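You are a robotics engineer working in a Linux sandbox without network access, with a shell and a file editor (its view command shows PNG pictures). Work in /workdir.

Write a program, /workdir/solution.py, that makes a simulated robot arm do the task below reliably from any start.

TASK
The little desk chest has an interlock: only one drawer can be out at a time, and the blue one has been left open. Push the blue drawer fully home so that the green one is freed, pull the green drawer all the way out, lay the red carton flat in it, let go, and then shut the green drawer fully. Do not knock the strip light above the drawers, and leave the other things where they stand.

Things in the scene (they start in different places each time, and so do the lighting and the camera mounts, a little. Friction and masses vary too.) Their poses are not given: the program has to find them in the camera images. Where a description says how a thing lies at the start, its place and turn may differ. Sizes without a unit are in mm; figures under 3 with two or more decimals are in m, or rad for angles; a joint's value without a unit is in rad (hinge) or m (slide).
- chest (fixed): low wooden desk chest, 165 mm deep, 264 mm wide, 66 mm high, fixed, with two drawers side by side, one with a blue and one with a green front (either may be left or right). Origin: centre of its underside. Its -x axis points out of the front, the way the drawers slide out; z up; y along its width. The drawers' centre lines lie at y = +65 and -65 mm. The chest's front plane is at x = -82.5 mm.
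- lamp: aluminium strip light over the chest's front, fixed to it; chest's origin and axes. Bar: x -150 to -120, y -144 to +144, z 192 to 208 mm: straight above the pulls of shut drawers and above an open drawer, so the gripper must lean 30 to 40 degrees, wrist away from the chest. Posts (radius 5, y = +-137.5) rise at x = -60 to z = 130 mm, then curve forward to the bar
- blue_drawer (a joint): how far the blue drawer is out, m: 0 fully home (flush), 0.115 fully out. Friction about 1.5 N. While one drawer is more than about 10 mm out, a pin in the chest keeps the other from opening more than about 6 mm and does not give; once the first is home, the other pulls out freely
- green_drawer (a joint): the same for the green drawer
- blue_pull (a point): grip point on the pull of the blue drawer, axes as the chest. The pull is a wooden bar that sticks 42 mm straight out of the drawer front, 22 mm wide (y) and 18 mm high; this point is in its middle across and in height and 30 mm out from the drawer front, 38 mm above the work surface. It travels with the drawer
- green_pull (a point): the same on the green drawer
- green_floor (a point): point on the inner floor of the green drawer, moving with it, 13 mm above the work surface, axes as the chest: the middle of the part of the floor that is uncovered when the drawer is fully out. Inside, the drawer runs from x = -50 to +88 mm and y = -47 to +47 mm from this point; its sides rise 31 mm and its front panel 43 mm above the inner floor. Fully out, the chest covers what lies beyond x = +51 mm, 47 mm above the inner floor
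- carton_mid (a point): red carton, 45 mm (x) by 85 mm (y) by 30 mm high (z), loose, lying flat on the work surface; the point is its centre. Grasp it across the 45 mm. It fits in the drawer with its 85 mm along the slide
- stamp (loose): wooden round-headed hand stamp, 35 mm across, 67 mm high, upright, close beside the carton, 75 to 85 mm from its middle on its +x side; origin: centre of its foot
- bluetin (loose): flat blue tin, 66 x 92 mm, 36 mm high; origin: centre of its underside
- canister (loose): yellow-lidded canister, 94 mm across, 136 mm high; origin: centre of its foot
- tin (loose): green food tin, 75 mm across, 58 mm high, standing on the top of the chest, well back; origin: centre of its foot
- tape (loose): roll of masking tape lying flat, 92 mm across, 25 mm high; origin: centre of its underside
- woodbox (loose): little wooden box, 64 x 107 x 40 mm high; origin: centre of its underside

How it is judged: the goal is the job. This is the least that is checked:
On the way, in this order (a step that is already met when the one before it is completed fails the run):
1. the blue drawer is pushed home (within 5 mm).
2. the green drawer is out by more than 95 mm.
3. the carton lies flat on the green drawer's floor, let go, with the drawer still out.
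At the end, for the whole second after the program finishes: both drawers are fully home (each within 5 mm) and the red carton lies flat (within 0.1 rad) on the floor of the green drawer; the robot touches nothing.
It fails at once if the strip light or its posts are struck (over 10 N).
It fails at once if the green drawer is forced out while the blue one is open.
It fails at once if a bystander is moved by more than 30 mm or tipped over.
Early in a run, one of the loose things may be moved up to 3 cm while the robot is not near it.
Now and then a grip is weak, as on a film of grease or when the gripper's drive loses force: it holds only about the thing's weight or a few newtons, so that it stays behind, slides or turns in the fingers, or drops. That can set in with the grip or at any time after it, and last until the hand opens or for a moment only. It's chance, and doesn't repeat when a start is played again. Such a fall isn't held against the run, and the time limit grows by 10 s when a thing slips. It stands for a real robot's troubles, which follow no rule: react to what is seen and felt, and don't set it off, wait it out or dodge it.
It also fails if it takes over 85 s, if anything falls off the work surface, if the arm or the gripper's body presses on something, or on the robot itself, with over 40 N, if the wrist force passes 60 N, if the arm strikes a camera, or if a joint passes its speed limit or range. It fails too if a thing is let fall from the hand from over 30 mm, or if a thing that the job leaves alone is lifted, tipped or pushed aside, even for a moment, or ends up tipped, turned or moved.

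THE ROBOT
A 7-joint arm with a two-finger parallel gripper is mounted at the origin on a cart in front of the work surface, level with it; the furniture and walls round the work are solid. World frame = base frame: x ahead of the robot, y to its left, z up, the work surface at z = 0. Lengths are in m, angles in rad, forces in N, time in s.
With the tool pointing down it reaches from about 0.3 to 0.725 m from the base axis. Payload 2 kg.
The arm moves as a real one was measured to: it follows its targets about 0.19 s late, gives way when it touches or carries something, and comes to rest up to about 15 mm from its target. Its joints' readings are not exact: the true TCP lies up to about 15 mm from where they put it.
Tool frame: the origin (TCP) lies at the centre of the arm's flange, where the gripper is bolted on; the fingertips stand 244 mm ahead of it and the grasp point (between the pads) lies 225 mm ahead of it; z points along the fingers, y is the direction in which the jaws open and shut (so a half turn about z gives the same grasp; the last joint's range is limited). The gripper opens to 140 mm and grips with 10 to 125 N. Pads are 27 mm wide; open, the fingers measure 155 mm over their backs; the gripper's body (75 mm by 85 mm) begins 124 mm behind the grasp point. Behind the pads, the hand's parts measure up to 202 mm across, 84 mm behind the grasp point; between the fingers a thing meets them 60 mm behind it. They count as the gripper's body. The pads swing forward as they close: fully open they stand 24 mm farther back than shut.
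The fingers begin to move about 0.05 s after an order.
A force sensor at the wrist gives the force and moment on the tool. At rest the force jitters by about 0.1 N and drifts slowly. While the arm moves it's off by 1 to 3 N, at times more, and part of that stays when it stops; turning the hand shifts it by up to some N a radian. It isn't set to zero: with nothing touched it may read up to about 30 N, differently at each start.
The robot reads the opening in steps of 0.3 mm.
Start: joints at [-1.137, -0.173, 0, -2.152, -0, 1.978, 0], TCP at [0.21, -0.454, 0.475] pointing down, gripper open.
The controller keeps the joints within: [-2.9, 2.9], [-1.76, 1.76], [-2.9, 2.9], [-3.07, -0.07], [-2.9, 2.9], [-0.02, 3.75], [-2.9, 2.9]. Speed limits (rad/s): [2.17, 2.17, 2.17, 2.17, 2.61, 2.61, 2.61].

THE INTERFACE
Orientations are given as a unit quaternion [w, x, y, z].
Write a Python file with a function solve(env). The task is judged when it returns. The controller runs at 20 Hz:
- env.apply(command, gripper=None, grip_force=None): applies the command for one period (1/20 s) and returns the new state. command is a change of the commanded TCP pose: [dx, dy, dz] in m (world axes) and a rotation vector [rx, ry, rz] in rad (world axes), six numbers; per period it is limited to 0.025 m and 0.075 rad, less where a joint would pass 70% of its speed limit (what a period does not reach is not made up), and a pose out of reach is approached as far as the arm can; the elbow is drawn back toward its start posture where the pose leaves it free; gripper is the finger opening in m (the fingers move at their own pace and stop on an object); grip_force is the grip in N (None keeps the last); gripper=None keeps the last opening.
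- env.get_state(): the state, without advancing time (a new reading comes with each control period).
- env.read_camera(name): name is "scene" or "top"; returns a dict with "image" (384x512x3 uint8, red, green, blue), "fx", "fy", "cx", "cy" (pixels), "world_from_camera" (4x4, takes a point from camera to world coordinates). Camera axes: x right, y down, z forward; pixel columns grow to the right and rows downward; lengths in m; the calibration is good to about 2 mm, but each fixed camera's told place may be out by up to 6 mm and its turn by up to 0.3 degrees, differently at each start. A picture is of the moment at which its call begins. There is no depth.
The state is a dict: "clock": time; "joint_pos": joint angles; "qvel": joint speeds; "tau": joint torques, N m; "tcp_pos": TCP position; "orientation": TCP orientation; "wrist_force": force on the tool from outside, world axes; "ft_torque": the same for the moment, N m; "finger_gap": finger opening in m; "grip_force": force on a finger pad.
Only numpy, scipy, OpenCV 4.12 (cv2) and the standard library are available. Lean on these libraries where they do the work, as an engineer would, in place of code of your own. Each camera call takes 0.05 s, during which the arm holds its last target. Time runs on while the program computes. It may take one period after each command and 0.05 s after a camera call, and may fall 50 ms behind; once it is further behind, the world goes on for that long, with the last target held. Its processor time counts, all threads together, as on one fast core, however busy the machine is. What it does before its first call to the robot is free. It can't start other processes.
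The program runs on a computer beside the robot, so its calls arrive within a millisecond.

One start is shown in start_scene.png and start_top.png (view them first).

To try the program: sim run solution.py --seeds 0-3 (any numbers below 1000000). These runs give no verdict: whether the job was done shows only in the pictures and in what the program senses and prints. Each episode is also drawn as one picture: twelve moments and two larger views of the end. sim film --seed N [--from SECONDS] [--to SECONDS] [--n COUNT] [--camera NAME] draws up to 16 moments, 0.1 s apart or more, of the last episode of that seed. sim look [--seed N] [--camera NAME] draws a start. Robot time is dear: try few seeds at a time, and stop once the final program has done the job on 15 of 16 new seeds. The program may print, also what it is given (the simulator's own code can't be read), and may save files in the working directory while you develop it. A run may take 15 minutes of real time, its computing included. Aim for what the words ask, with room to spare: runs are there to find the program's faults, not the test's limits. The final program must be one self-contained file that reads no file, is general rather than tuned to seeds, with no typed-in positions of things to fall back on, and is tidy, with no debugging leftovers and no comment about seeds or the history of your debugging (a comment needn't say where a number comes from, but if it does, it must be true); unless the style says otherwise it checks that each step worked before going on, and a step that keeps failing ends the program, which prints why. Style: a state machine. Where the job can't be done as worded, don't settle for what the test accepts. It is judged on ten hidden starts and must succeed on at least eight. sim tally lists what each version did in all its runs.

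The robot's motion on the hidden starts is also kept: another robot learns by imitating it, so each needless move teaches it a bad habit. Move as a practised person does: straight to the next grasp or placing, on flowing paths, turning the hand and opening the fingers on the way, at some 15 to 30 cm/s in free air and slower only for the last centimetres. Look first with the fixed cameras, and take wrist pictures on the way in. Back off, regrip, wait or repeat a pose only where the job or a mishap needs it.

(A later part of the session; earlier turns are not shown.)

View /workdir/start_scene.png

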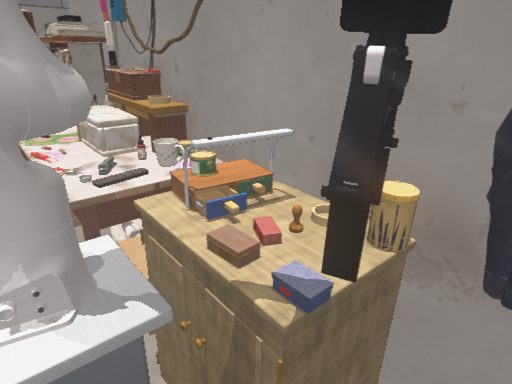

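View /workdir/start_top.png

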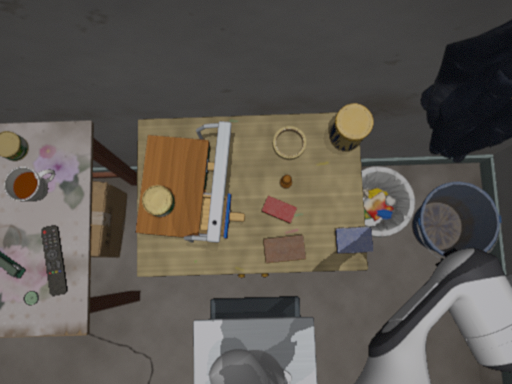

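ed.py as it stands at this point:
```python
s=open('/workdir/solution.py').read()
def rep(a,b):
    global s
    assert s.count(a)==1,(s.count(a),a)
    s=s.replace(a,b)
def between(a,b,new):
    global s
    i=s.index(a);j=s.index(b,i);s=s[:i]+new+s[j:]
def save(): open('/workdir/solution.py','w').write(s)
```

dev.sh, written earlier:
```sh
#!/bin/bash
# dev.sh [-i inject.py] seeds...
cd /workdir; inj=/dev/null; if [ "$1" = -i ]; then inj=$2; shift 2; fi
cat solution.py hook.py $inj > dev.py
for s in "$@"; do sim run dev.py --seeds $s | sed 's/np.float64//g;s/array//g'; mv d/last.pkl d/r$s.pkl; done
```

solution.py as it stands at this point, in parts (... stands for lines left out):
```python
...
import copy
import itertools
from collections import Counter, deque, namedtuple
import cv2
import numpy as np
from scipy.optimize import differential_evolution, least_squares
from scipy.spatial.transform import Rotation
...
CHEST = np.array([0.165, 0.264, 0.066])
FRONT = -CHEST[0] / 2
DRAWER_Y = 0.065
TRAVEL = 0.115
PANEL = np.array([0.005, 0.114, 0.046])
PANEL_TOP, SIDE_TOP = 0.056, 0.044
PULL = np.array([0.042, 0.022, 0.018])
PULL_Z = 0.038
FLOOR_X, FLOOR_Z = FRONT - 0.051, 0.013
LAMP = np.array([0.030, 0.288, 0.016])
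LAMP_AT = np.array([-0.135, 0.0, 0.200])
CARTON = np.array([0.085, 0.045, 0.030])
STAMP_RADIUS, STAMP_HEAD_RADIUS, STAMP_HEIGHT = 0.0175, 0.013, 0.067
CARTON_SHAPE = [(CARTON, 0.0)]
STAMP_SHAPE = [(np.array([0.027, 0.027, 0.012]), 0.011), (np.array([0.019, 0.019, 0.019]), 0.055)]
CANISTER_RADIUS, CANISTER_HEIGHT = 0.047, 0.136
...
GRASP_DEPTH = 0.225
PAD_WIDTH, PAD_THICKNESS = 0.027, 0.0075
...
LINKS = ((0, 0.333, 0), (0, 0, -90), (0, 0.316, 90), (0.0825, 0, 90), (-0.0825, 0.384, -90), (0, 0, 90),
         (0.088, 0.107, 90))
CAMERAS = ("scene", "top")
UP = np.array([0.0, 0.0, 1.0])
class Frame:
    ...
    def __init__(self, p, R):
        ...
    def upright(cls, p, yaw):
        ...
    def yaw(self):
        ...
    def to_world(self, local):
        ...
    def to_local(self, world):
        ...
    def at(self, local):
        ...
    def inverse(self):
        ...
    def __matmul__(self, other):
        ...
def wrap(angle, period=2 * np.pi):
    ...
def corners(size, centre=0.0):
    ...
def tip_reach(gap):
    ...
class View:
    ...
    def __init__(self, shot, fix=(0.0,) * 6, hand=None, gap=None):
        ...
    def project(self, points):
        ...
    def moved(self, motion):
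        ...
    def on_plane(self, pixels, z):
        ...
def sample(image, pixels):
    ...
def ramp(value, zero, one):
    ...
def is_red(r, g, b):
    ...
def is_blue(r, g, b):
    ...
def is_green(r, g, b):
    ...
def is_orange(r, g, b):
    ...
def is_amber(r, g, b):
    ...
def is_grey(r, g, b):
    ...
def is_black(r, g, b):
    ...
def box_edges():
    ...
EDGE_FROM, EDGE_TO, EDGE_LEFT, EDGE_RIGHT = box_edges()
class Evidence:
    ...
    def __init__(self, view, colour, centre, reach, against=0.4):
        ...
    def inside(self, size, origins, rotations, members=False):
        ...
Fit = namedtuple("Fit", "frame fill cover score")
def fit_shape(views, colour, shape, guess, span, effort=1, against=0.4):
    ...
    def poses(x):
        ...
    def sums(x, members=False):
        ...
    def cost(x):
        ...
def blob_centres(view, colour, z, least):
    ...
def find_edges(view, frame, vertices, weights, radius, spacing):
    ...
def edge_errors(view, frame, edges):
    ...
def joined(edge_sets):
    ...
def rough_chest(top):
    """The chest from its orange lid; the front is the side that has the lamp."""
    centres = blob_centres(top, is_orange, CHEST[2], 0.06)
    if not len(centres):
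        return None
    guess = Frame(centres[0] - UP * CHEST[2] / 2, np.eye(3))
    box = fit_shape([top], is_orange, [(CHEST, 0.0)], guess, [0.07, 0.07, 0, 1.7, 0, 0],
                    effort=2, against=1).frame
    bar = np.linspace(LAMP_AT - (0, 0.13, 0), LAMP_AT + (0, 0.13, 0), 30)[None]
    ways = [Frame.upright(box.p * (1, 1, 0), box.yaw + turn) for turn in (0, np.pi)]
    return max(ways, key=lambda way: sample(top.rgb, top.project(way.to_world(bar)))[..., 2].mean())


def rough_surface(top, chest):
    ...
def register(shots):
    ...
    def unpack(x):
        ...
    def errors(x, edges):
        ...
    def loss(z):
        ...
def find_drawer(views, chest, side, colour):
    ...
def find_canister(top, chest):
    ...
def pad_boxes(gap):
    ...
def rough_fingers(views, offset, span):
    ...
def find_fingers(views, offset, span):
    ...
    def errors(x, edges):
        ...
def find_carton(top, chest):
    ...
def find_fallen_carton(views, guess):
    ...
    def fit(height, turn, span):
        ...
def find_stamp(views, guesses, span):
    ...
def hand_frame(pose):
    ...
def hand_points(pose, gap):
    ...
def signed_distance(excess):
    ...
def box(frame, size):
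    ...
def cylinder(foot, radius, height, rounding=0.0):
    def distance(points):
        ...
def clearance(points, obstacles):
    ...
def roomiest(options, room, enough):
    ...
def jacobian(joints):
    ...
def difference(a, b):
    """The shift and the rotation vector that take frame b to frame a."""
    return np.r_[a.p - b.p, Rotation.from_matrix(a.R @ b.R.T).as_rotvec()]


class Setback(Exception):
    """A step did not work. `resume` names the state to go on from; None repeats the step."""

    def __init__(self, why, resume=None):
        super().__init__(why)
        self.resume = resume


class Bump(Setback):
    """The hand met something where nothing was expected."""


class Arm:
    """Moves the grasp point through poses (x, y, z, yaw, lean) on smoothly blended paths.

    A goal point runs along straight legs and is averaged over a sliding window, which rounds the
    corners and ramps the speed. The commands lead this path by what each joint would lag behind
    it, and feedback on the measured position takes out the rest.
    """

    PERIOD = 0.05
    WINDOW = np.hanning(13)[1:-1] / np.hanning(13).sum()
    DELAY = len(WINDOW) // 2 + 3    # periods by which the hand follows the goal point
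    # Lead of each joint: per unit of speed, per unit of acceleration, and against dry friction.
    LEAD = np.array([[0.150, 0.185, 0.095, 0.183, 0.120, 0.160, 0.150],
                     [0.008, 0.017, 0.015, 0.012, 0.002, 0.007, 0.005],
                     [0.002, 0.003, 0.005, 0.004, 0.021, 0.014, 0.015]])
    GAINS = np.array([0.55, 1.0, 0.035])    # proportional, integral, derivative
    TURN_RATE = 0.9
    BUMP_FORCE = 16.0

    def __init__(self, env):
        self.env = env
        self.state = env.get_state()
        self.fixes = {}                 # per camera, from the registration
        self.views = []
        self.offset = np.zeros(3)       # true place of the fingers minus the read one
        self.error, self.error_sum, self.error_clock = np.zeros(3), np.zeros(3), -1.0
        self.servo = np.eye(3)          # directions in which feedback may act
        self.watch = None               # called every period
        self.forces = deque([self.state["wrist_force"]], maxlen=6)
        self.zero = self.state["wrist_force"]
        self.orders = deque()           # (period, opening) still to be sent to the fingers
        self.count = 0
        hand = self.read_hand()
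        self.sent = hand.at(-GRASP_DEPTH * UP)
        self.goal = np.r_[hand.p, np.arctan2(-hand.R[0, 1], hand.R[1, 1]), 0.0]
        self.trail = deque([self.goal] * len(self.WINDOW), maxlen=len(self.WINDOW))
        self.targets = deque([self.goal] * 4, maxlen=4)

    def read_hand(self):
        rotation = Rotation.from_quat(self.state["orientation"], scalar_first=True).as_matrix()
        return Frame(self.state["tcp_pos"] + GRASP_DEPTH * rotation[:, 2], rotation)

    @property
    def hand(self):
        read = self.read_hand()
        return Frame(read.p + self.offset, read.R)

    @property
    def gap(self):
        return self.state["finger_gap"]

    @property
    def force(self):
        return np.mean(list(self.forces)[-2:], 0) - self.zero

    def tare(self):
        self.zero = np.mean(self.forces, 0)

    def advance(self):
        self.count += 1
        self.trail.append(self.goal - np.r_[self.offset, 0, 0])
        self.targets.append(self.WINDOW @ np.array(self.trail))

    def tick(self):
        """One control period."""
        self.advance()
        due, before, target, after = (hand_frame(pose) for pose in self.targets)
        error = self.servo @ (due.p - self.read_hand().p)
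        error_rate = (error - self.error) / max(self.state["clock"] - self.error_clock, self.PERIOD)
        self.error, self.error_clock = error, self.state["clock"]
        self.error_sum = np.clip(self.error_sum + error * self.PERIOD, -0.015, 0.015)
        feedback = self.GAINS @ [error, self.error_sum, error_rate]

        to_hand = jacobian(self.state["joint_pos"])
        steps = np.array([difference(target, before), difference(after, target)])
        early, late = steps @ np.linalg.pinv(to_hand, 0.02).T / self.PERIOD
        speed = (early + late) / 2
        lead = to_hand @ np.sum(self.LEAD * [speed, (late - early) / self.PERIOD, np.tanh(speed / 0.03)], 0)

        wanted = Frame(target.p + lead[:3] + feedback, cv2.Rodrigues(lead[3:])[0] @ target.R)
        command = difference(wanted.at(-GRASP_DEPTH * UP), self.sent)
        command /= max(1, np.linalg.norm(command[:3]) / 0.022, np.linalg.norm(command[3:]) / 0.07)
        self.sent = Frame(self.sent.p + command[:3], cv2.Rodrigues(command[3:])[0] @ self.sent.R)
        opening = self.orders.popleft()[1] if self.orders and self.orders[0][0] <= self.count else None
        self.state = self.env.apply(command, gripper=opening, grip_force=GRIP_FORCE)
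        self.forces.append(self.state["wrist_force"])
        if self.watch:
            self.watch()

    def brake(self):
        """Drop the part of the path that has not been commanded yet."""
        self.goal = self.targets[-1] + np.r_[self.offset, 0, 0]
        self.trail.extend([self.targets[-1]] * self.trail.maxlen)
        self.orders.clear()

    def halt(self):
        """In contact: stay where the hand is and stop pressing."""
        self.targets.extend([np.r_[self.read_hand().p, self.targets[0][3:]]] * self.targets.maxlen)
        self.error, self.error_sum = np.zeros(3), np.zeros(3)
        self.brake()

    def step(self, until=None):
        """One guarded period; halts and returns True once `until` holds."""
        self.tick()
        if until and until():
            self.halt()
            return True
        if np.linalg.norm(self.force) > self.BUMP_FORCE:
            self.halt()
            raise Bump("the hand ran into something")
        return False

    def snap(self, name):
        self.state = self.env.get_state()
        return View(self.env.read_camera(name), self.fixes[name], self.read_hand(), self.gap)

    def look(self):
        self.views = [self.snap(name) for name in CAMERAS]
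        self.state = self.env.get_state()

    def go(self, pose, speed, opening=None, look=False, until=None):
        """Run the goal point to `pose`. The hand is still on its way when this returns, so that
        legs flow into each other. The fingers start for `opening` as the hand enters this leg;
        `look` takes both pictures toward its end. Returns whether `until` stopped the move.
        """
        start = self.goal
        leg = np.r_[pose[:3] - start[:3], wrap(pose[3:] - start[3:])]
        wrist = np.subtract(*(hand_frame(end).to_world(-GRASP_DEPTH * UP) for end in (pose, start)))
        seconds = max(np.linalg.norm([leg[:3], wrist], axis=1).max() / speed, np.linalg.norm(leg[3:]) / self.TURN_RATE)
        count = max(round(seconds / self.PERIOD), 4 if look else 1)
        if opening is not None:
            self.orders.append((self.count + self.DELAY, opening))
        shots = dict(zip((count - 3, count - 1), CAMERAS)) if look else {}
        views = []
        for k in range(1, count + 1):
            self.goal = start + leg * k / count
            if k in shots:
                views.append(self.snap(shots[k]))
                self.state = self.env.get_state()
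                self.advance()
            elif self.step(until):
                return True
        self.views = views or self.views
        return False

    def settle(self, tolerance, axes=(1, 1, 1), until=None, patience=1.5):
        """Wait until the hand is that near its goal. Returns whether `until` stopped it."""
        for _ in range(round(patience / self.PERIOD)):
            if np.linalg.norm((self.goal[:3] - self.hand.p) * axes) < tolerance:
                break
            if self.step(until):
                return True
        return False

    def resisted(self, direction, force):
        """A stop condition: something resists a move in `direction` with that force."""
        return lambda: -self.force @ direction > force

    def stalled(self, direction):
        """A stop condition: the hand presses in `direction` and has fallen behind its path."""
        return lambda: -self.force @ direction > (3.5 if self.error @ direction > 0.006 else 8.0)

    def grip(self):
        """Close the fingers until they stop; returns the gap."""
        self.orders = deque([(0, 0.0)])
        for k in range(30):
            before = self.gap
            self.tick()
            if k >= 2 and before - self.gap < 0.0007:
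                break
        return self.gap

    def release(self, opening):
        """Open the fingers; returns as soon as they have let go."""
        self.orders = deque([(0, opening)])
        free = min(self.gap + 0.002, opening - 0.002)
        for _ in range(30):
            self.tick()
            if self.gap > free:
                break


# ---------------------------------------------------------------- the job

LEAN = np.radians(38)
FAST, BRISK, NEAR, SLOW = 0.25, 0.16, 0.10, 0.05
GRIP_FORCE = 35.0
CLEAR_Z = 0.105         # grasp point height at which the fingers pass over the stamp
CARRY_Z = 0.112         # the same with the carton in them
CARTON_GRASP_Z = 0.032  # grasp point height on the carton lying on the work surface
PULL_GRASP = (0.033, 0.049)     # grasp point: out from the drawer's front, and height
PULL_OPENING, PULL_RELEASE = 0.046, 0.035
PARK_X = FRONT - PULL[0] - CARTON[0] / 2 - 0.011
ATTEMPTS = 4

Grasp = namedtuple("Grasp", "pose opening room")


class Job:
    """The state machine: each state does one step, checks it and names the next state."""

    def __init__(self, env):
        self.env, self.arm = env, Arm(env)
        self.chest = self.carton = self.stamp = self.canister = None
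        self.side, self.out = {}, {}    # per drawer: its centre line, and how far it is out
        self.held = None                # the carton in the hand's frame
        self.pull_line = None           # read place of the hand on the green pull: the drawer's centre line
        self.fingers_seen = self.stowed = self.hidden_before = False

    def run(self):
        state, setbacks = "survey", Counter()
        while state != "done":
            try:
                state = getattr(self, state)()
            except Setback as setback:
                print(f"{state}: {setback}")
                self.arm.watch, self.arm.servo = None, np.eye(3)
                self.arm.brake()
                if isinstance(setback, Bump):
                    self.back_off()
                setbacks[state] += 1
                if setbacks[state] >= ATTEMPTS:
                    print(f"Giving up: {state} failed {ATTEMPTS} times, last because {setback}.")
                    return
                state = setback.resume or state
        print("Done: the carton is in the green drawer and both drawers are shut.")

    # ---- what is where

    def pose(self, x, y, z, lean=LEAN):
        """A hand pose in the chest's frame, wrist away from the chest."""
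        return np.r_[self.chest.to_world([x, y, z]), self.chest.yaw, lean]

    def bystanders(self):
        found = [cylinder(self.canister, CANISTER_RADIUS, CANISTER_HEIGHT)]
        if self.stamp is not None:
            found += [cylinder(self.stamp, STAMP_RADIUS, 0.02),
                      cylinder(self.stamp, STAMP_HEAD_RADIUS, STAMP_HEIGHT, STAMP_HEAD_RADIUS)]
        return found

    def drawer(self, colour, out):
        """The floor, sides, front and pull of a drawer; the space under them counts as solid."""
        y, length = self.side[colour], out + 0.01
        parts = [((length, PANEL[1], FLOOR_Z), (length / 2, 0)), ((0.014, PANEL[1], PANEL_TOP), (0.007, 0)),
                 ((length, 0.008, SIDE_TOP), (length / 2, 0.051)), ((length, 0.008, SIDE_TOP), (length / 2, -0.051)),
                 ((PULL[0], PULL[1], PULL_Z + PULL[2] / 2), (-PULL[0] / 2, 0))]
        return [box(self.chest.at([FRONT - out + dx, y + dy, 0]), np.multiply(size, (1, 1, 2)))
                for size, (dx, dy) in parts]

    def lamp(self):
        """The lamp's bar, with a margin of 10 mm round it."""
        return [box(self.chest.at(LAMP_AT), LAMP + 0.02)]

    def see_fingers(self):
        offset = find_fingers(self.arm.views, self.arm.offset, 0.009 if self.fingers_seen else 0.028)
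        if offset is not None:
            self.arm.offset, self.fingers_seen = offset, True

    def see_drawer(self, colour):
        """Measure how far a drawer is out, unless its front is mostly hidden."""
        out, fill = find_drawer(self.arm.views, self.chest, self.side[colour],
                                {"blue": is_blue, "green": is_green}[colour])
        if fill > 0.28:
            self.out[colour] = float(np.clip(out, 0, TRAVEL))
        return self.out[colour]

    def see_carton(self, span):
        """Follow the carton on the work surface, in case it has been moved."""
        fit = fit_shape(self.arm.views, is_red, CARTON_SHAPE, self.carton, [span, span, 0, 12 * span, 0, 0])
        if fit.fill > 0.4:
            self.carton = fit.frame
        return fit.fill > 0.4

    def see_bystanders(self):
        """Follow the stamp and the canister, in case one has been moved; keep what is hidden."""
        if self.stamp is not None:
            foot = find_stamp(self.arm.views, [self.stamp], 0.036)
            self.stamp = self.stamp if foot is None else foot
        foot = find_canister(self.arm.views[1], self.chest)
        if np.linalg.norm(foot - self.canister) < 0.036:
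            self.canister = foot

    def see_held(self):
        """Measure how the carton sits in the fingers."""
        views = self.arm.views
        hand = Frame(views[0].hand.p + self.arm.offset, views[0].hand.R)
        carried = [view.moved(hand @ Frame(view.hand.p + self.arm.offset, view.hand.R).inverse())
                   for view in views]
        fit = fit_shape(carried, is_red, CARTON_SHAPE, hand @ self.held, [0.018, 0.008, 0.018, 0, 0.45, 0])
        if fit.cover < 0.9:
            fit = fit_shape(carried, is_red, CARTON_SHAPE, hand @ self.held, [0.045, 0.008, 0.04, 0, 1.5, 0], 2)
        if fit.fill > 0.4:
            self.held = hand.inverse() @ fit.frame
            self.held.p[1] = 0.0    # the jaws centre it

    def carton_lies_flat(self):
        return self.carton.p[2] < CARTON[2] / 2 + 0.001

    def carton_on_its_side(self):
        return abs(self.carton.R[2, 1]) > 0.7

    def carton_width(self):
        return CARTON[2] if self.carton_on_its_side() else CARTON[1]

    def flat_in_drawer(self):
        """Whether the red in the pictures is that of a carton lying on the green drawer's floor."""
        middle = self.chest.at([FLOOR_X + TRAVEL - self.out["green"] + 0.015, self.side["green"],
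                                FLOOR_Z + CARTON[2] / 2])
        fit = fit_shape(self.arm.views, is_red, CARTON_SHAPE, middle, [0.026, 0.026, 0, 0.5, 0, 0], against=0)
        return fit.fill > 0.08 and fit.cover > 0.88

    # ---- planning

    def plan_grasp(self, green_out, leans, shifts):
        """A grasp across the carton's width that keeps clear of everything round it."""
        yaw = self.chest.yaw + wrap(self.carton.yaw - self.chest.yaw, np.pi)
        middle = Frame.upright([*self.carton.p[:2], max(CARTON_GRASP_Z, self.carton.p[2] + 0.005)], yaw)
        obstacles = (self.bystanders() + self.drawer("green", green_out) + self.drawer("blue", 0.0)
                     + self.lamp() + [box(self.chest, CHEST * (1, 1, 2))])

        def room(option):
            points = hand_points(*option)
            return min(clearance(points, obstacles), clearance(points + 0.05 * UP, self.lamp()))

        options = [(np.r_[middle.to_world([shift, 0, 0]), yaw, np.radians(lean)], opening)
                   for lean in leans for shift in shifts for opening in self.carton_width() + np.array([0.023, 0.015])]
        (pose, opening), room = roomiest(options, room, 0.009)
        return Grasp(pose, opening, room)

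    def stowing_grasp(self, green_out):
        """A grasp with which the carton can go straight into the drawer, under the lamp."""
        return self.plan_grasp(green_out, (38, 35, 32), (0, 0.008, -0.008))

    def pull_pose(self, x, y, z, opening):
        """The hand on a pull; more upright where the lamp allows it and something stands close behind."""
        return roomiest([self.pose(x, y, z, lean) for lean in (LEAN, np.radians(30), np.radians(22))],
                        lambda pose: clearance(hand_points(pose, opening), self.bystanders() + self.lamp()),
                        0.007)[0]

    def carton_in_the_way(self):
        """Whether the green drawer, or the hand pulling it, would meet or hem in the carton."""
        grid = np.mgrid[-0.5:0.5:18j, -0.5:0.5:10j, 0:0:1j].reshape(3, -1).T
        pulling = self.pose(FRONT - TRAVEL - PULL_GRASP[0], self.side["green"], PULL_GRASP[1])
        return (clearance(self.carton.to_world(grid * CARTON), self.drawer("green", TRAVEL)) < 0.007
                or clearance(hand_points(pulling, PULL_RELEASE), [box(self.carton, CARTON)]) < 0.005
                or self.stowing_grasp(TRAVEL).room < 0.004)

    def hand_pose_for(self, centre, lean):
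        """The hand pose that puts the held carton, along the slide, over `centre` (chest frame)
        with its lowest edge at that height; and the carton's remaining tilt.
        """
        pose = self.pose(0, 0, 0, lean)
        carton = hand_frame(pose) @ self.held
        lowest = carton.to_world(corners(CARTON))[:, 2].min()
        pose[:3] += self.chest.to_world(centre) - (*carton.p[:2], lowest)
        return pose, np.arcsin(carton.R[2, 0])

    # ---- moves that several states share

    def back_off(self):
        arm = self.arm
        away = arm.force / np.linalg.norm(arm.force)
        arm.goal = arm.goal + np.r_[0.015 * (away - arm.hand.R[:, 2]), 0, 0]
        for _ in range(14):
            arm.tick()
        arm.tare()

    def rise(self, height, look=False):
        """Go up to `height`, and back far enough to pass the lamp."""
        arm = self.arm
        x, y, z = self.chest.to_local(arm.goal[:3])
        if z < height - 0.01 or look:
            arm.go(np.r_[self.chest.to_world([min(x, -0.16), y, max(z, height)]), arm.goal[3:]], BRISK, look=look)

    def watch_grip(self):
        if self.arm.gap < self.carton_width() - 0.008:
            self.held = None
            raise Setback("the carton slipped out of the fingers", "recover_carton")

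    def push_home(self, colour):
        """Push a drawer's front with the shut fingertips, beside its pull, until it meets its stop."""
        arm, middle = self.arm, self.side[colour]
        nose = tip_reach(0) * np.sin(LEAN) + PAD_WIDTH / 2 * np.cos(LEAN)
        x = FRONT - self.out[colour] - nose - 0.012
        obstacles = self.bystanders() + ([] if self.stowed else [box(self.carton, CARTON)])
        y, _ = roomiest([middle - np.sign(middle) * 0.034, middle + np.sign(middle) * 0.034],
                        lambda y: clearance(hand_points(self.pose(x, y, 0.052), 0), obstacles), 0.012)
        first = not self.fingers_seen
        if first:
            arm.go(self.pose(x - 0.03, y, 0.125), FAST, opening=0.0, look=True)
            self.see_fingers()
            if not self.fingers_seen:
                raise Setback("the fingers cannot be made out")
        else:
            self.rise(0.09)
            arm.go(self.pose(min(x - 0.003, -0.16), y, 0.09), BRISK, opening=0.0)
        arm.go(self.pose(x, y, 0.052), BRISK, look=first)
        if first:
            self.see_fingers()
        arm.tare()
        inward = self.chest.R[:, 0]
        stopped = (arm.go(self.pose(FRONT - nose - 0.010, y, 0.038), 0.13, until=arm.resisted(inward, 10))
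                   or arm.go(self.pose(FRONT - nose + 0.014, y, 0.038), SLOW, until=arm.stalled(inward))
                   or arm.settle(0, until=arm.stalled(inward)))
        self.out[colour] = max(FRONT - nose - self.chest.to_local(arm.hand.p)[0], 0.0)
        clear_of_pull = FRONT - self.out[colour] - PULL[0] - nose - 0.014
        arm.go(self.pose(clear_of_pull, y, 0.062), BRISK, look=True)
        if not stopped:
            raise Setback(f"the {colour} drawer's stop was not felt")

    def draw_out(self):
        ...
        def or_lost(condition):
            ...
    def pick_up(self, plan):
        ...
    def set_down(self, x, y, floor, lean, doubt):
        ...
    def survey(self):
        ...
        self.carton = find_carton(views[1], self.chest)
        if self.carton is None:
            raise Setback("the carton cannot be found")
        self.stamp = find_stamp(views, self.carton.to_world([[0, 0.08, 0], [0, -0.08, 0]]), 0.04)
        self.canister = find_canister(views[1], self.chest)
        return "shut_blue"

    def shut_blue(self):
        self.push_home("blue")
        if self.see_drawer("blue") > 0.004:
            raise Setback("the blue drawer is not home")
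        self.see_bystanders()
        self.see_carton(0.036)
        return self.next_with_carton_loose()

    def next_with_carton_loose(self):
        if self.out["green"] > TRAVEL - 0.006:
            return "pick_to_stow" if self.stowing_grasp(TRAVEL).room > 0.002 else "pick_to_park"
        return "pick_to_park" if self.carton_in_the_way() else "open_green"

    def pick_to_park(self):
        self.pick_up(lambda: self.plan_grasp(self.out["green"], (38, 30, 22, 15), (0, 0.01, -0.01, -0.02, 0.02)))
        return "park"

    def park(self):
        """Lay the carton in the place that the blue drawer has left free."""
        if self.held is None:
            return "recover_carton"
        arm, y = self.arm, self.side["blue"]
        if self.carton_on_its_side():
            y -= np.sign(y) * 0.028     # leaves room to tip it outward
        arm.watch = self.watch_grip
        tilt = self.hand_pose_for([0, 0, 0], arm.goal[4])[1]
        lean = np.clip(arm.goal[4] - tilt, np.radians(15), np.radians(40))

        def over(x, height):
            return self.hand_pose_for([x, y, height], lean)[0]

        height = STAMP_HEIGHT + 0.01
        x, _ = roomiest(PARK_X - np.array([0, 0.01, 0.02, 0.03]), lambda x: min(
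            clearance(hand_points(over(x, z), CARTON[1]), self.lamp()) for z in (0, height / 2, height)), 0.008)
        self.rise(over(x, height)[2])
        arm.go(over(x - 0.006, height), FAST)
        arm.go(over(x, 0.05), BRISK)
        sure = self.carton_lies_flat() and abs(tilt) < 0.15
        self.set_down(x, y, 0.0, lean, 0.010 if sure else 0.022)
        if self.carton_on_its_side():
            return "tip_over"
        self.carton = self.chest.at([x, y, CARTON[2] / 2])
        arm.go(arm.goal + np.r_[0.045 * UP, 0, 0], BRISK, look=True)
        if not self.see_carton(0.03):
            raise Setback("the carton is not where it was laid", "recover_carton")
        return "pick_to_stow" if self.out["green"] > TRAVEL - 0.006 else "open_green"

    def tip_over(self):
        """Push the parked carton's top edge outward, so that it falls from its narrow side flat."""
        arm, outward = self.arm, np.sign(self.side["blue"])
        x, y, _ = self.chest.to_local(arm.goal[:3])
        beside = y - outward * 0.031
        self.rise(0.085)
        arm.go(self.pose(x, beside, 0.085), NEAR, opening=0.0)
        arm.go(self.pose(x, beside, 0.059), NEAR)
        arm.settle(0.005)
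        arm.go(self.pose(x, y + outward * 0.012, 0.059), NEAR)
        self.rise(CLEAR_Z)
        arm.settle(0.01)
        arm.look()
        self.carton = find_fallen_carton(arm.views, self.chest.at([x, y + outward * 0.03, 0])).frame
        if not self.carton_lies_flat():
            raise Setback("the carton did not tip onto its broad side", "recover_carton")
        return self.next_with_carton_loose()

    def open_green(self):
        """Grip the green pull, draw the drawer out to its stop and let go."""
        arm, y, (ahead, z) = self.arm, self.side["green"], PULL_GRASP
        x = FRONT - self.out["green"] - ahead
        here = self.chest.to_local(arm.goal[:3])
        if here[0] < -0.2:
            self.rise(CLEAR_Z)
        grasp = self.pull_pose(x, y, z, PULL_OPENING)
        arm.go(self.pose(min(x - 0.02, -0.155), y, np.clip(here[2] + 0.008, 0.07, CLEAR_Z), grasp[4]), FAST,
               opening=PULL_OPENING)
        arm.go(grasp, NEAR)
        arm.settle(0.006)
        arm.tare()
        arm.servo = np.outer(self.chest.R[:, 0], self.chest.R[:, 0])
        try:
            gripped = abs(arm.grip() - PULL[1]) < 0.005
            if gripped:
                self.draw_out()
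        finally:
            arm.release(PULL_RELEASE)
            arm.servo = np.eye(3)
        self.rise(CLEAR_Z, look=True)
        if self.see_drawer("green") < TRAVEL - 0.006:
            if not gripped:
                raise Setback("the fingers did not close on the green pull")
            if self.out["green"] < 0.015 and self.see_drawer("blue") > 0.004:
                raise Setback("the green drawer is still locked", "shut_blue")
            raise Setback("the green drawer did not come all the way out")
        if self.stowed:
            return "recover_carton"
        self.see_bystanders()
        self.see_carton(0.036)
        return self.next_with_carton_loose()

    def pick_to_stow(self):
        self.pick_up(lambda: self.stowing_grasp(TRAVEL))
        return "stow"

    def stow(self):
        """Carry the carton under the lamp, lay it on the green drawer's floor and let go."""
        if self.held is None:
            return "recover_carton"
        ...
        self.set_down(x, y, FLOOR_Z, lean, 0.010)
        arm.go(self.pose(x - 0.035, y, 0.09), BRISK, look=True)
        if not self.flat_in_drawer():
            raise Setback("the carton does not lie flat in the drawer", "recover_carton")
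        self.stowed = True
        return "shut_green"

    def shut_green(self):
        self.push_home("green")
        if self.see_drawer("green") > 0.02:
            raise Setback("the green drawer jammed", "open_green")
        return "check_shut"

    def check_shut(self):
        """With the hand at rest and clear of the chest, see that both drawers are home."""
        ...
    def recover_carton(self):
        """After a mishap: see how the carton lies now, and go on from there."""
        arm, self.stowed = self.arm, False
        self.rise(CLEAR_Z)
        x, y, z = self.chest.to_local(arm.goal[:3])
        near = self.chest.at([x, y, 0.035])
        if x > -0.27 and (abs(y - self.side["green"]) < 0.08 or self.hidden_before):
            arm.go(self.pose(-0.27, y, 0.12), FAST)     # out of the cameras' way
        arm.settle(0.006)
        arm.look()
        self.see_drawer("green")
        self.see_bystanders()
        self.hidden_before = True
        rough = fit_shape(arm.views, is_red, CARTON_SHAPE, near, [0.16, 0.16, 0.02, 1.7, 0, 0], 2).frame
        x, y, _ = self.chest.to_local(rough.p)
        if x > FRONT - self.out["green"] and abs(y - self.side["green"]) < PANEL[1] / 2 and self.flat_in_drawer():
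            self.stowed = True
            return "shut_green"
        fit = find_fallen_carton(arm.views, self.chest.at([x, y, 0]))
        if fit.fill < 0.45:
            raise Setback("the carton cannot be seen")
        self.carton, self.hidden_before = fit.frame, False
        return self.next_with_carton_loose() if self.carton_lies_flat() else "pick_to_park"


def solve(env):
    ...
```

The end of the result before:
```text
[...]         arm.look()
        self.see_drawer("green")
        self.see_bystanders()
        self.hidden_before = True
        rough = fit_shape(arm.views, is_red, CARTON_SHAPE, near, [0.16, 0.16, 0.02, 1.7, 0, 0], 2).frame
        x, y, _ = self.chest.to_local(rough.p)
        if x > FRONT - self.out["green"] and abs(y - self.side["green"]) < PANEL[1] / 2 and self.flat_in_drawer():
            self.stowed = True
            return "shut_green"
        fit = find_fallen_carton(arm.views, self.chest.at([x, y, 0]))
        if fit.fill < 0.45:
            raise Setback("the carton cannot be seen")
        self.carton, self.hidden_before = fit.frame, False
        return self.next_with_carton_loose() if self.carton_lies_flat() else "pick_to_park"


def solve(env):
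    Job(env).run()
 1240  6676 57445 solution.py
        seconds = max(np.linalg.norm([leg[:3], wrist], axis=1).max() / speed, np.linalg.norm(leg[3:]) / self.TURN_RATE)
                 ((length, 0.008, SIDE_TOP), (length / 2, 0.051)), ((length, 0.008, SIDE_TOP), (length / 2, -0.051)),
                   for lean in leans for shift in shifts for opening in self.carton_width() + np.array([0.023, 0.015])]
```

```bash
cd /workdir; export OPENBLAS_NUM_THREADS=1; python3 - <<'E'
from ed import *
rep('''        seconds = max(np.linalg.norm([leg[:3], wrist], axis=1).max() / speed, np.linalg.norm(leg[3:]) / self.TURN_RATE)
''','''        length = max(np.linalg.norm(leg[:3]), np.linalg.norm(wrist))
        seconds = max(length / speed, np.linalg.norm(leg[3:]) / self.TURN_RATE)
''')
between("        parts = [((length, PANEL[1]","        return [box(self.chest.at([FRONT - out",'''        parts = [((length, PANEL[1], FLOOR_Z), (length / 2, 0)),
                 ((length, 0.008, SIDE_TOP), (length / 2, 0.051)),
                 ((length, 0.008, SIDE_TOP), (length / 2, -0.051)),
                 ((0.014, PANEL[1], PANEL_TOP), (0.007, 0)),
                 ((PULL[0], PULL[1], PULL_Z + PULL[2] / 2), (-PULL[0] / 2, 0))]
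''')
rep('''        options = [(np.r_[middle''','''        openings = self.carton_width() + np.array([0.023, 0.015])
        options = [(np.r_[middle''')
rep("for opening in self.carton_width() + np.array([0.023, 0.015])]","for opening in openings]")
rep("        yaw = self.chest.yaw + wrap(self.carton.yaw - self.chest.yaw, np.pi)\n",'''        handiest = 0.7 * self.chest.yaw     # wrist away from the chest and a little toward the robot
        yaw = handiest + wrap(self.carton.yaw - handiest, np.pi)
''')
rep("ways = [Frame.upright(box.p * (1, 1, 0), box.yaw + turn)","ways = [Frame.upright(body.p * (1, 1, 0), body.yaw + turn)")
rep('''    box = fit_shape([top], is_orange, [(CHEST, 0.0)], guess, [0.07, 0.07, 0, 1.7, 0, 0],
                    effort''','''    body = fit_shape([top], is_orange, [(CHEST, 0.0)], guess, [0.07, 0.07, 0, 1.7, 0, 0],
                     effort''')
between("        fit = fit_shape(self.arm.views, is_red, CARTON_SHAPE, middle,","    # ---- planning",'''        span = [0.026, 0.026, 0, 0.5, 0, 0]
        flat = fit_shape(self.arm.views, is_red, CARTON_SHAPE, middle, span, against=0)
        if flat.fill < 0.1 or flat.cover < 0.78:
            return False
        return flat.cover > 0.9 or flat.cover > fit_shape(
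            self.arm.views, is_red, [(CARTON[[0, 2, 1]], (CARTON[1] - CARTON[2]) / 2)], middle, span, against=0).cover

''')
rep('''        return flat.cover > 0.9 or flat.cover > fit_shape(
            self.arm.views, is_red, [(CARTON[[0, 2, 1]], (CARTON[1] - CARTON[2]) / 2)], middle, span, against=0).cover
''','''        on_side = [(CARTON[[0, 2, 1]], (CARTON[1] - CARTON[2]) / 2)]
        return (flat.cover > 0.9
                or flat.cover > fit_shape(self.arm.views, is_red, on_side, middle, span, against=0).cover)
''')
between("    def back_off(self):","    def watch_grip",'''    def back_off(self):
        """Give way to whatever the hand has met."""
        arm = self.arm
        arm.goal = arm.goal + np.r_[0.02 * arm.force / np.linalg.norm(arm.force), 0, 0]
        for _ in range(2 * arm.DELAY):
            arm.tick()
        arm.tare()

    def rise(self, height, look=False):
        """Go up to `height`, and back far enough to pass the lamp."""
        arm = self.arm
        x, y, z = self.chest.to_local(arm.goal[:3])
        if self.held is not None and x > UNDER_LAMP_X and z < 0.095:
            arm.go(arm.goal + np.r_[(0.095 - z) * UP, 0, 0], NEAR)      # out of the drawer first
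        if z < height - 0.01 or look:
            above = self.chest.to_world([min(x, UNDER_LAMP_X), y, max(z, height)])
            arm.go(np.r_[above, arm.goal[3:]], BRISK, look=look)

''')
rep("min(x - 0.003, -0.16)","min(x - 0.003, UNDER_LAMP_X)")
rep("ATTEMPTS = 4\n","UNDER_LAMP_X = -0.16    # nearer the chest than this, the hand has to stay low\nATTEMPTS = 4            # per state\n")
rep('''        arm.go(over(x, 0.05), BRISK)
        sure = self.carton_lies_flat() and abs(tilt) < 0.15
''','''        arm.go(over(x, 0.055), NEAR, look=True)
        if not self.carton_on_its_side():
            self.see_held()
        sure = self.carton_lies_flat() and abs(self.hand_pose_for([0, 0, 0], lean)[1]) < 0.15
''')
rep('''    """The state machine: each state does one step, checks it and names the next state."""
''','''    """The state machine: each state does one step, checks it and names the next state.

    survey > shut_blue > open_green > pick_to_stow > stow > shut_green > check_shut > done

    A carton that lies in the green drawer's path, or cannot be taken at the lean that the lamp
    calls for, goes through pick_to_park > park first. After a slip, recover_carton finds it
    again, and tip_over lays it flat if it has landed on its narrow side.
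    """
''')
rep("        self.env, self.arm = env, Arm(env)\n","        self.env, self.arm = env, Arm(env)\n")
rep("        self.fingers_seen = self.stowed = self.hidden_before = False\n",'''        self.fingers_seen = False
        self.stowed = False
        self.hidden_before = False      # the last search for the fallen carton came to nothing
''')
rep('''    def shut_blue(self):
''','''    def shut_blue(self):
        """Push the blue drawer home, which frees the green one."""
''')
between("    def next_with_carton_loose(self):","    def pick_to_park",'')
rep('''    # ---- moves that several states share
''','''    def green_is_out(self):
        return self.out["green"] > TRAVEL - 0.006

    def next_with_carton_loose(self):
        """The state to go on with while the carton lies flat on the work surface."""
        if self.green_is_out():
            return "pick_to_stow" if self.stowing_grasp().room > 0.002 else "pick_to_park"
        return "pick_to_park" if self.carton_in_the_way() else "open_green"

    # ---- moves that several states share
''')
rep("def stowing_grasp(self, green_out):","def stowing_grasp(self):")
rep("self.plan_grasp(green_out, (38, 35, 32)","self.plan_grasp(TRAVEL, (38, 35, 32)")
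rep("self.stowing_grasp(TRAVEL).room < 0.004","self.stowing_grasp().room < 0.004")
rep('''    def pick_to_stow(self):
        self.pick_up(lambda: self.stowing_grasp(TRAVEL))''','''    def pick_to_stow(self):
        """Take the carton with the hand leaning as it must under the lamp."""
        self.pick_up(self.stowing_grasp)''')
rep('''        self.pick_up(lambda: self.plan_grasp(self.out["green"], (38, 30, 22, 15), (0, 0.01, -0.01, -0.02, 0.02)))
''','''        """Take the carton with whatever grasp there is room for."""
        leans, shifts = (38, 30, 22, 15), (0, 0.01, -0.01, -0.02, 0.02)
        self.pick_up(lambda: self.plan_grasp(self.out["green"], leans, shifts))
''')
rep('''"pick_to_stow" if self.out["green"] > TRAVEL - 0.006 else''','''"pick_to_stow" if self.green_is_out() else''')
rep('''        if self.see_drawer("green") < TRAVEL - 0.006:
''','''        self.see_drawer("green")
        if not self.green_is_out():
''')
rep('''    def shut_green(self):
''','''    def shut_green(self):
        """Push the green drawer home over the carton."""
''')
rep("Push the green drawer home over the carton.","Push the green drawer home with the carton in it.")
rep("        x, y, z = self.chest.to_local(arm.goal[:3])\n        near","        x, y, _ = self.chest.to_local(arm.goal[:3])\n        near")
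rep("        handiest = 0.7 * self.chest.yaw     # wrist","        handiest = 0.7 * wrap(self.chest.yaw)   # wrist")
save()
E
python3 -m pyflakes solution.py 2>/dev/null; awk 'length>115' solution.py; ./dev.sh 160 145 138 151 | grep -v "fit \[" | cut -c1-130
```

```text
seed 160: ran (23.35 s, 0.1 s of it while the program computed)
  peaks (forces smoothed over 0.04 s; joint_speed as a share of its limit): {'wrist_N': 10.04, 'joint_speed': 0.42}
  printed:
     0.00 == survey
     0.00    see_drawer ('blue', 108.7) [4ms]
     0.00    survey (-0.065, (([-229.7,  -48.9,   15. ]), -34), ([-259. , -121.9,    0. ]), ([-398., -200.,    0.])) [829ms]
     0.00 == shut_blue
     1.90    see_fingers (True, ([-3. ,  4.8,  2.2])) [71ms]
     2.40    see_fingers (True, ([-3.4,  4.3,  3.8])) [26ms]
     4.05    halt at [-103.7   27.1   39.1] F [-8.3  1.5  4.4] gap 0.0
     4.45    see_drawer ('blue', 0.0) [5ms]
     4.45    see_bystanders (([-258.6, -123. ,    0. ]), ([-398., -200.,    0.])) [57ms]
     4.45    see_carton (True, (([-227.7,  -48. ,   15. ]), -35)) [38ms]
     4.45 == pick_to_park
     5.65    see_fingers (True, ([-4.2,  4.6,  3.4])) [46ms]
     5.65    see_carton (True, (([-228.7,  -49. ,   15. ]), -35)) [39ms]
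     6.80    pick_up ('held', ([11.5, -0.1, 15.7]), 'room', (19.9), 'lean', 38) [340ms]
     6.80 == park
     8.20    see_held (([11.5,  0. , 13.9]), (-1.9)) [62ms]
     9.25    halt at [-179.4   66.2   33.5] F [-3.5  0.9  5.9] gap 43.3
     9.65    see_carton (True, (([-179.5,   64.2,   15. ]), -1)) [52ms]
     9.65 == open_green
    11.30    halt at [-116.2  -66.    49.1] F [-2.3  2.4  5.1] gap 20.2
    12.95    halt at [-232.5  -64.3   48.8] F [ 5.  -1.5 -0.6] gap 20.2
    12.95    halt at [-232.5  -64.3   48.8] F [ 5.  -1.5 -0.6] gap 20.2
    13.50    see_drawer ('green', 113.9) [9ms]
    13.50    see_bystanders (([-258.6, -123. ,    0. ]), ([-398., -203.,    0.])) [103ms]
    13.50    see_carton (True, (([-178.7,   64.3,   15. ]), -1)) [61ms]
    13.50 == pick_to_stow
    14.30    see_fingers (True, ([-3. ,  5. ,  3.8])) [58ms]
    14.30    see_carton (True, (([-178.7,   64.3,   15. ]), -1)) [57ms]
    15.45    pick_up ('held', ([10.7,  0. , 16. ]), 'room', (24.6), 'lean', 38) [433ms]
    15.45 == stow
    16.90    see_held (([10.5,  0. , 16.2]), (-0.8)) [71ms]
    18.30    halt at [-135.7  -64.    47.2] F [-0.1  1.4  4.3] gap 43.3
    18.75    flat_in_drawer True [67ms]
    18.75 == shut_green
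    21.15    halt at [-103.5  -34.3   38.4] F [-7.3  1.4  3.2] gap 0.0
    21.55    see_drawer ('green', 0.0) [5ms]
    21.55 == check_shut
    22.05    see_drawer ('green', 0.0) [5ms]
    22.05    see_drawer ('blue', 0.0) [7ms]
    Done: the carton is in the green drawer and both drawers are shut.
    22.05 end
seed 160 drawn, picture: /workdir/pics/film_34_160.png
1 run
seed 145: ran (19.61 s, 0.11 s of it while the program computed)
  peaks (forces smoothed over 0.04 s; joint_speed as a share of its limit): {'wrist_N': 8.63, 'joint_speed': 0.36}
  printed:
     0.00 == survey
     0.00    see_drawer ('blue', 63.8) [4ms]
     0.00    survey (-0.065, (([-357.7,   49.6,   15. ]), -68), ([-424.8,   18.6,    0. ]), ([-473., -122.,    0.])) [753ms]
     0.00 == shut_blue
     2.26    see_fingers (True, ([-3.5,  8.5,  3. ])) [88ms]
     2.76    see_fingers (True, ([-3.9,  7. ,  4.5])) [40ms]
     4.06    halt at [-103.5   27.1   38.6] F [-6.6  0.6  1.7] gap -0.0
     4.46    see_drawer ('blue', 0.0) [7ms]
     4.46    see_bystanders (([-425.7,   19.5,    0. ]), ([-473., -122.,    0.])) [56ms]
     4.46    see_carton (True, (([-355. ,   49.9,   15. ]), -66)) [55ms]
     4.46 == open_green
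     5.91    halt at [-115.9  -66.5   48.3] F [-1.2  1.4  3.7] gap 20.2
     7.56    halt at [-231.8  -65.    48. ] F [ 5.3 -1.5  0. ] gap 20.2
     7.56    halt at [-231.8  -65.    48. ] F [ 5.3 -1.5  0. ] gap 20.2
     8.11    see_drawer ('green', 113.1) [6ms]
     8.11    see_bystanders (([-424.8,   19. ,    0. ]), ([-473., -122.,    0.])) [66ms]
     8.11    see_carton (True, (([-353.6,   47.3,   15. ]), -67)) [43ms]
     8.11 == pick_to_stow
     9.66    see_fingers (True, ([-5.1,  5.4, 10.4])) [77ms]
     9.66    see_carton (True, (([-355.3,   50. ,   15. ]), -69)) [55ms]
    10.86    pick_up ('held', ([13.2, -0.1, 15.9]), 'room', (17.3), 'lean', 38) [529ms]
    10.86 == stow
    13.11    see_held (([13.1,  0. , 12.5]), (1.3)) [78ms]
    14.61    halt at [-131.6  -61.7   47.5] F [-1.1  2.2  7.5] gap 43.6
    15.06    flat_in_drawer True [68ms]
    15.06 == shut_green
    17.41    halt at [-105.2  -34.4   38.4] F [-7.5  0.7  2.7] gap 0.0
    17.81    see_drawer ('green', 0.0) [6ms]
    17.81 == check_shut
    18.31    see_drawer ('green', 0.0) [7ms]
    18.31    see_drawer ('blue', 0.0) [7ms]
    Done: the carton is in the green drawer and both drawers are shut.
    18.31 end
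seed 145 drawn, picture: /workdir/pics/film_35_145.png
1 run
seed 138: ran (23.23 s, 0.08 s of it while the program computed)
  peaks (forces smoothed over 0.04 s; joint_speed as a share of its limit): {'wrist_N': 7.51, 'joint_speed': 0.37}
  printed:
     0.00 == survey
     0.00    see_drawer ('blue', 101.7) [3ms]
     0.00    survey (-0.065, (([-245. ,  -29.9,   15. ]), -28), ([-258.5, -112.4,    0. ]), ([-458., -131.,    0.])) [720ms]
     0.00 == shut_blue
     2.03    see_fingers (True, ([-4.8,  4.7,  2.6])) [85ms]
     2.53    see_fingers (True, ([-5.7,  5.2,  3.1])) [35ms]
     4.13    halt at [-102.    27.    39.5] F [-6.9  1.1  2.1] gap -0.0
     4.53    see_drawer ('blue', 0.0) [10ms]
     4.53    see_bystanders (([-257.4, -109.4,    0. ]), ([-458., -131.,    0.])) [74ms]
     4.53    see_carton (True, (([-241.2,  -30.3,   15. ]), -30)) [62ms]
     4.53 == pick_to_park
     5.63    see_fingers (True, ([-7.2,  3.1,  4.4])) [55ms]
     5.63    see_carton (True, (([-243.4,  -30. ,   15. ]), -31)) [56ms]
     6.78    pick_up ('held', ([11. , -0. , 15.6]), 'room', (19.6), 'lean', 38) [437ms]
     6.78 == park
     8.13    see_held (([10.3,  0. , 12.8]), (0.2)) [74ms]
     9.18    halt at [-179.9   65.7   33.4] F [-1.7  0.7  5.5] gap 43.3
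     9.58    see_carton (True, (([-181. ,   63.8,   15. ]), 2)) [49ms]
     9.58 == open_green
    11.23    halt at [-116.5  -65.7   48.8] F [-1.2  2.5  2.6] gap 20.2
    12.88    halt at [-232.9  -65.9   50.5] F [ 4.5 -0.6  0.9] gap 20.2
    12.88    halt at [-232.9  -65.9   50.5] F [ 4.5 -0.6  0.9] gap 20.2
    13.43    see_drawer ('green', 114.1) [7ms]
    13.43    see_bystanders (([-258. , -109.1,    0. ]), ([-458., -131.,    0.])) [87ms]
    13.43    see_carton (True, (([-179.1,   63.7,   15. ]), -1)) [63ms]
    13.43 == pick_to_stow
    14.23    see_fingers (True, ([-6.9,  4.6,  2.9])) [58ms]
    14.23    see_carton (True, (([-179.4,   63.9,   15. ]), -1)) [59ms]
    15.33    pick_up ('held', ([10.8, -0. , 16.6]), 'room', (25.0), 'lean', 38) [418ms]
    15.33 == stow
    16.78    see_held (([10.5,  0. , 15.1]), (-0.7)) [67ms]
    18.18    halt at [-134.9  -64.5   47.9] F [-0.8  3.7  7.1] gap 43.3
    18.63    flat_in_drawer True [46ms]
    18.63 == shut_green
    21.03    halt at [-102.9  -34.6   38.7] F [-6.2 -0.   2.4] gap -0.0
    21.43    see_drawer ('green', 0.0) [7ms]
    21.43 == check_shut
    21.93    see_drawer ('green', 0.0) [7ms]
    21.93    see_drawer ('blue', 0.0) [7ms]
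    Done: the carton is in the green drawer and both drawers are shut.
    21.93 end
seed 138 drawn, picture: /workdir/pics/film_36_138.png
1 run
seed 151: ran (19.17 s, 0.07 s of it while the program computed)
  peaks (forces smoothed over 0.04 s; joint_speed as a share of its limit): {'wrist_N': 8.56, 'joint_speed': 0.47}
  printed:
     0.00 == survey
     0.00    see_drawer ('blue', 82.6) [4ms]
     0.00    survey (-0.065, (([-296.5,   68.2,   15. ]), -57), ([-354. ,   19.3,    0. ]), ([-458.,  -92.,    0.])) [691ms]
     0.00 == shut_blue
     2.23    see_fingers (True, ([-3. , 10.7,  3.2])) [93ms]
     2.73    see_fingers (True, ([-3.9, 10.5,  4.2])) [38ms]
     4.17    halt at [-103.4   26.7   39.1] F [-7.3  1.   0.7] gap -0.0
     4.58    see_drawer ('blue', 0.0) [3ms]
     4.58    see_bystanders (([-351.3,   19.2,    0. ]), ([-458.,  -92.,    0.])) [71ms]
     4.58    see_carton (True, (([-291.9,   64.9,   15. ]), -56)) [58ms]
     4.58 == open_green
     6.03    halt at [-115.9  -66.6   48.2] F [-0.6  2.   3.5] gap 20.2
     7.67    halt at [-231.8  -64.9   47.9] F [ 5.1 -1.4 -0.8] gap 20.2
     7.67    halt at [-231.8  -64.9   47.9] F [ 5.1 -1.4 -0.8] gap 20.2
     8.22    see_drawer ('green', 114.2) [7ms]
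     8.22    see_bystanders (([-353.3,   20.2,    0. ]), ([-458.,  -92.,    0.])) [70ms]
     8.22    see_carton (True, (([-294.5,   66. ,   15. ]), -56)) [46ms]
     8.22 == pick_to_stow
     9.57    see_fingers (True, ([-2.5,  8.7,  4.5])) [56ms]
     9.57    see_carton (True, (([-293.3,   65.3,   15. ]), -57)) [51ms]
    10.72    pick_up ('held', ([12.4, -0.1, 16.1]), 'room', (16.1), 'lean', 38) [466ms]
    10.72 == stow
    12.72    see_held (([12.6,  0. , 14.6]), (0.1)) [72ms]
    14.22    halt at [-134.4  -64.1   47.4] F [-1.5  0.9  5.7] gap 43.3
    14.68    flat_in_drawer True [50ms]
    14.68 == shut_green
    17.02    halt at [-105.7  -34.5   38.5] F [-7.8  0.3  2.8] gap -0.0
    17.43    see_drawer ('green', (0.9)) [7ms]
    17.43 == check_shut
    17.88    see_drawer ('green', 0.0) [8ms]
    17.88    see_drawer ('blue', 0.0) [6ms]
    Done: the carton is in the green drawer and both drawers are shut.
    17.88 end
seed 151 drawn, picture: /workdir/pics/film_37_151.png
1 run
```

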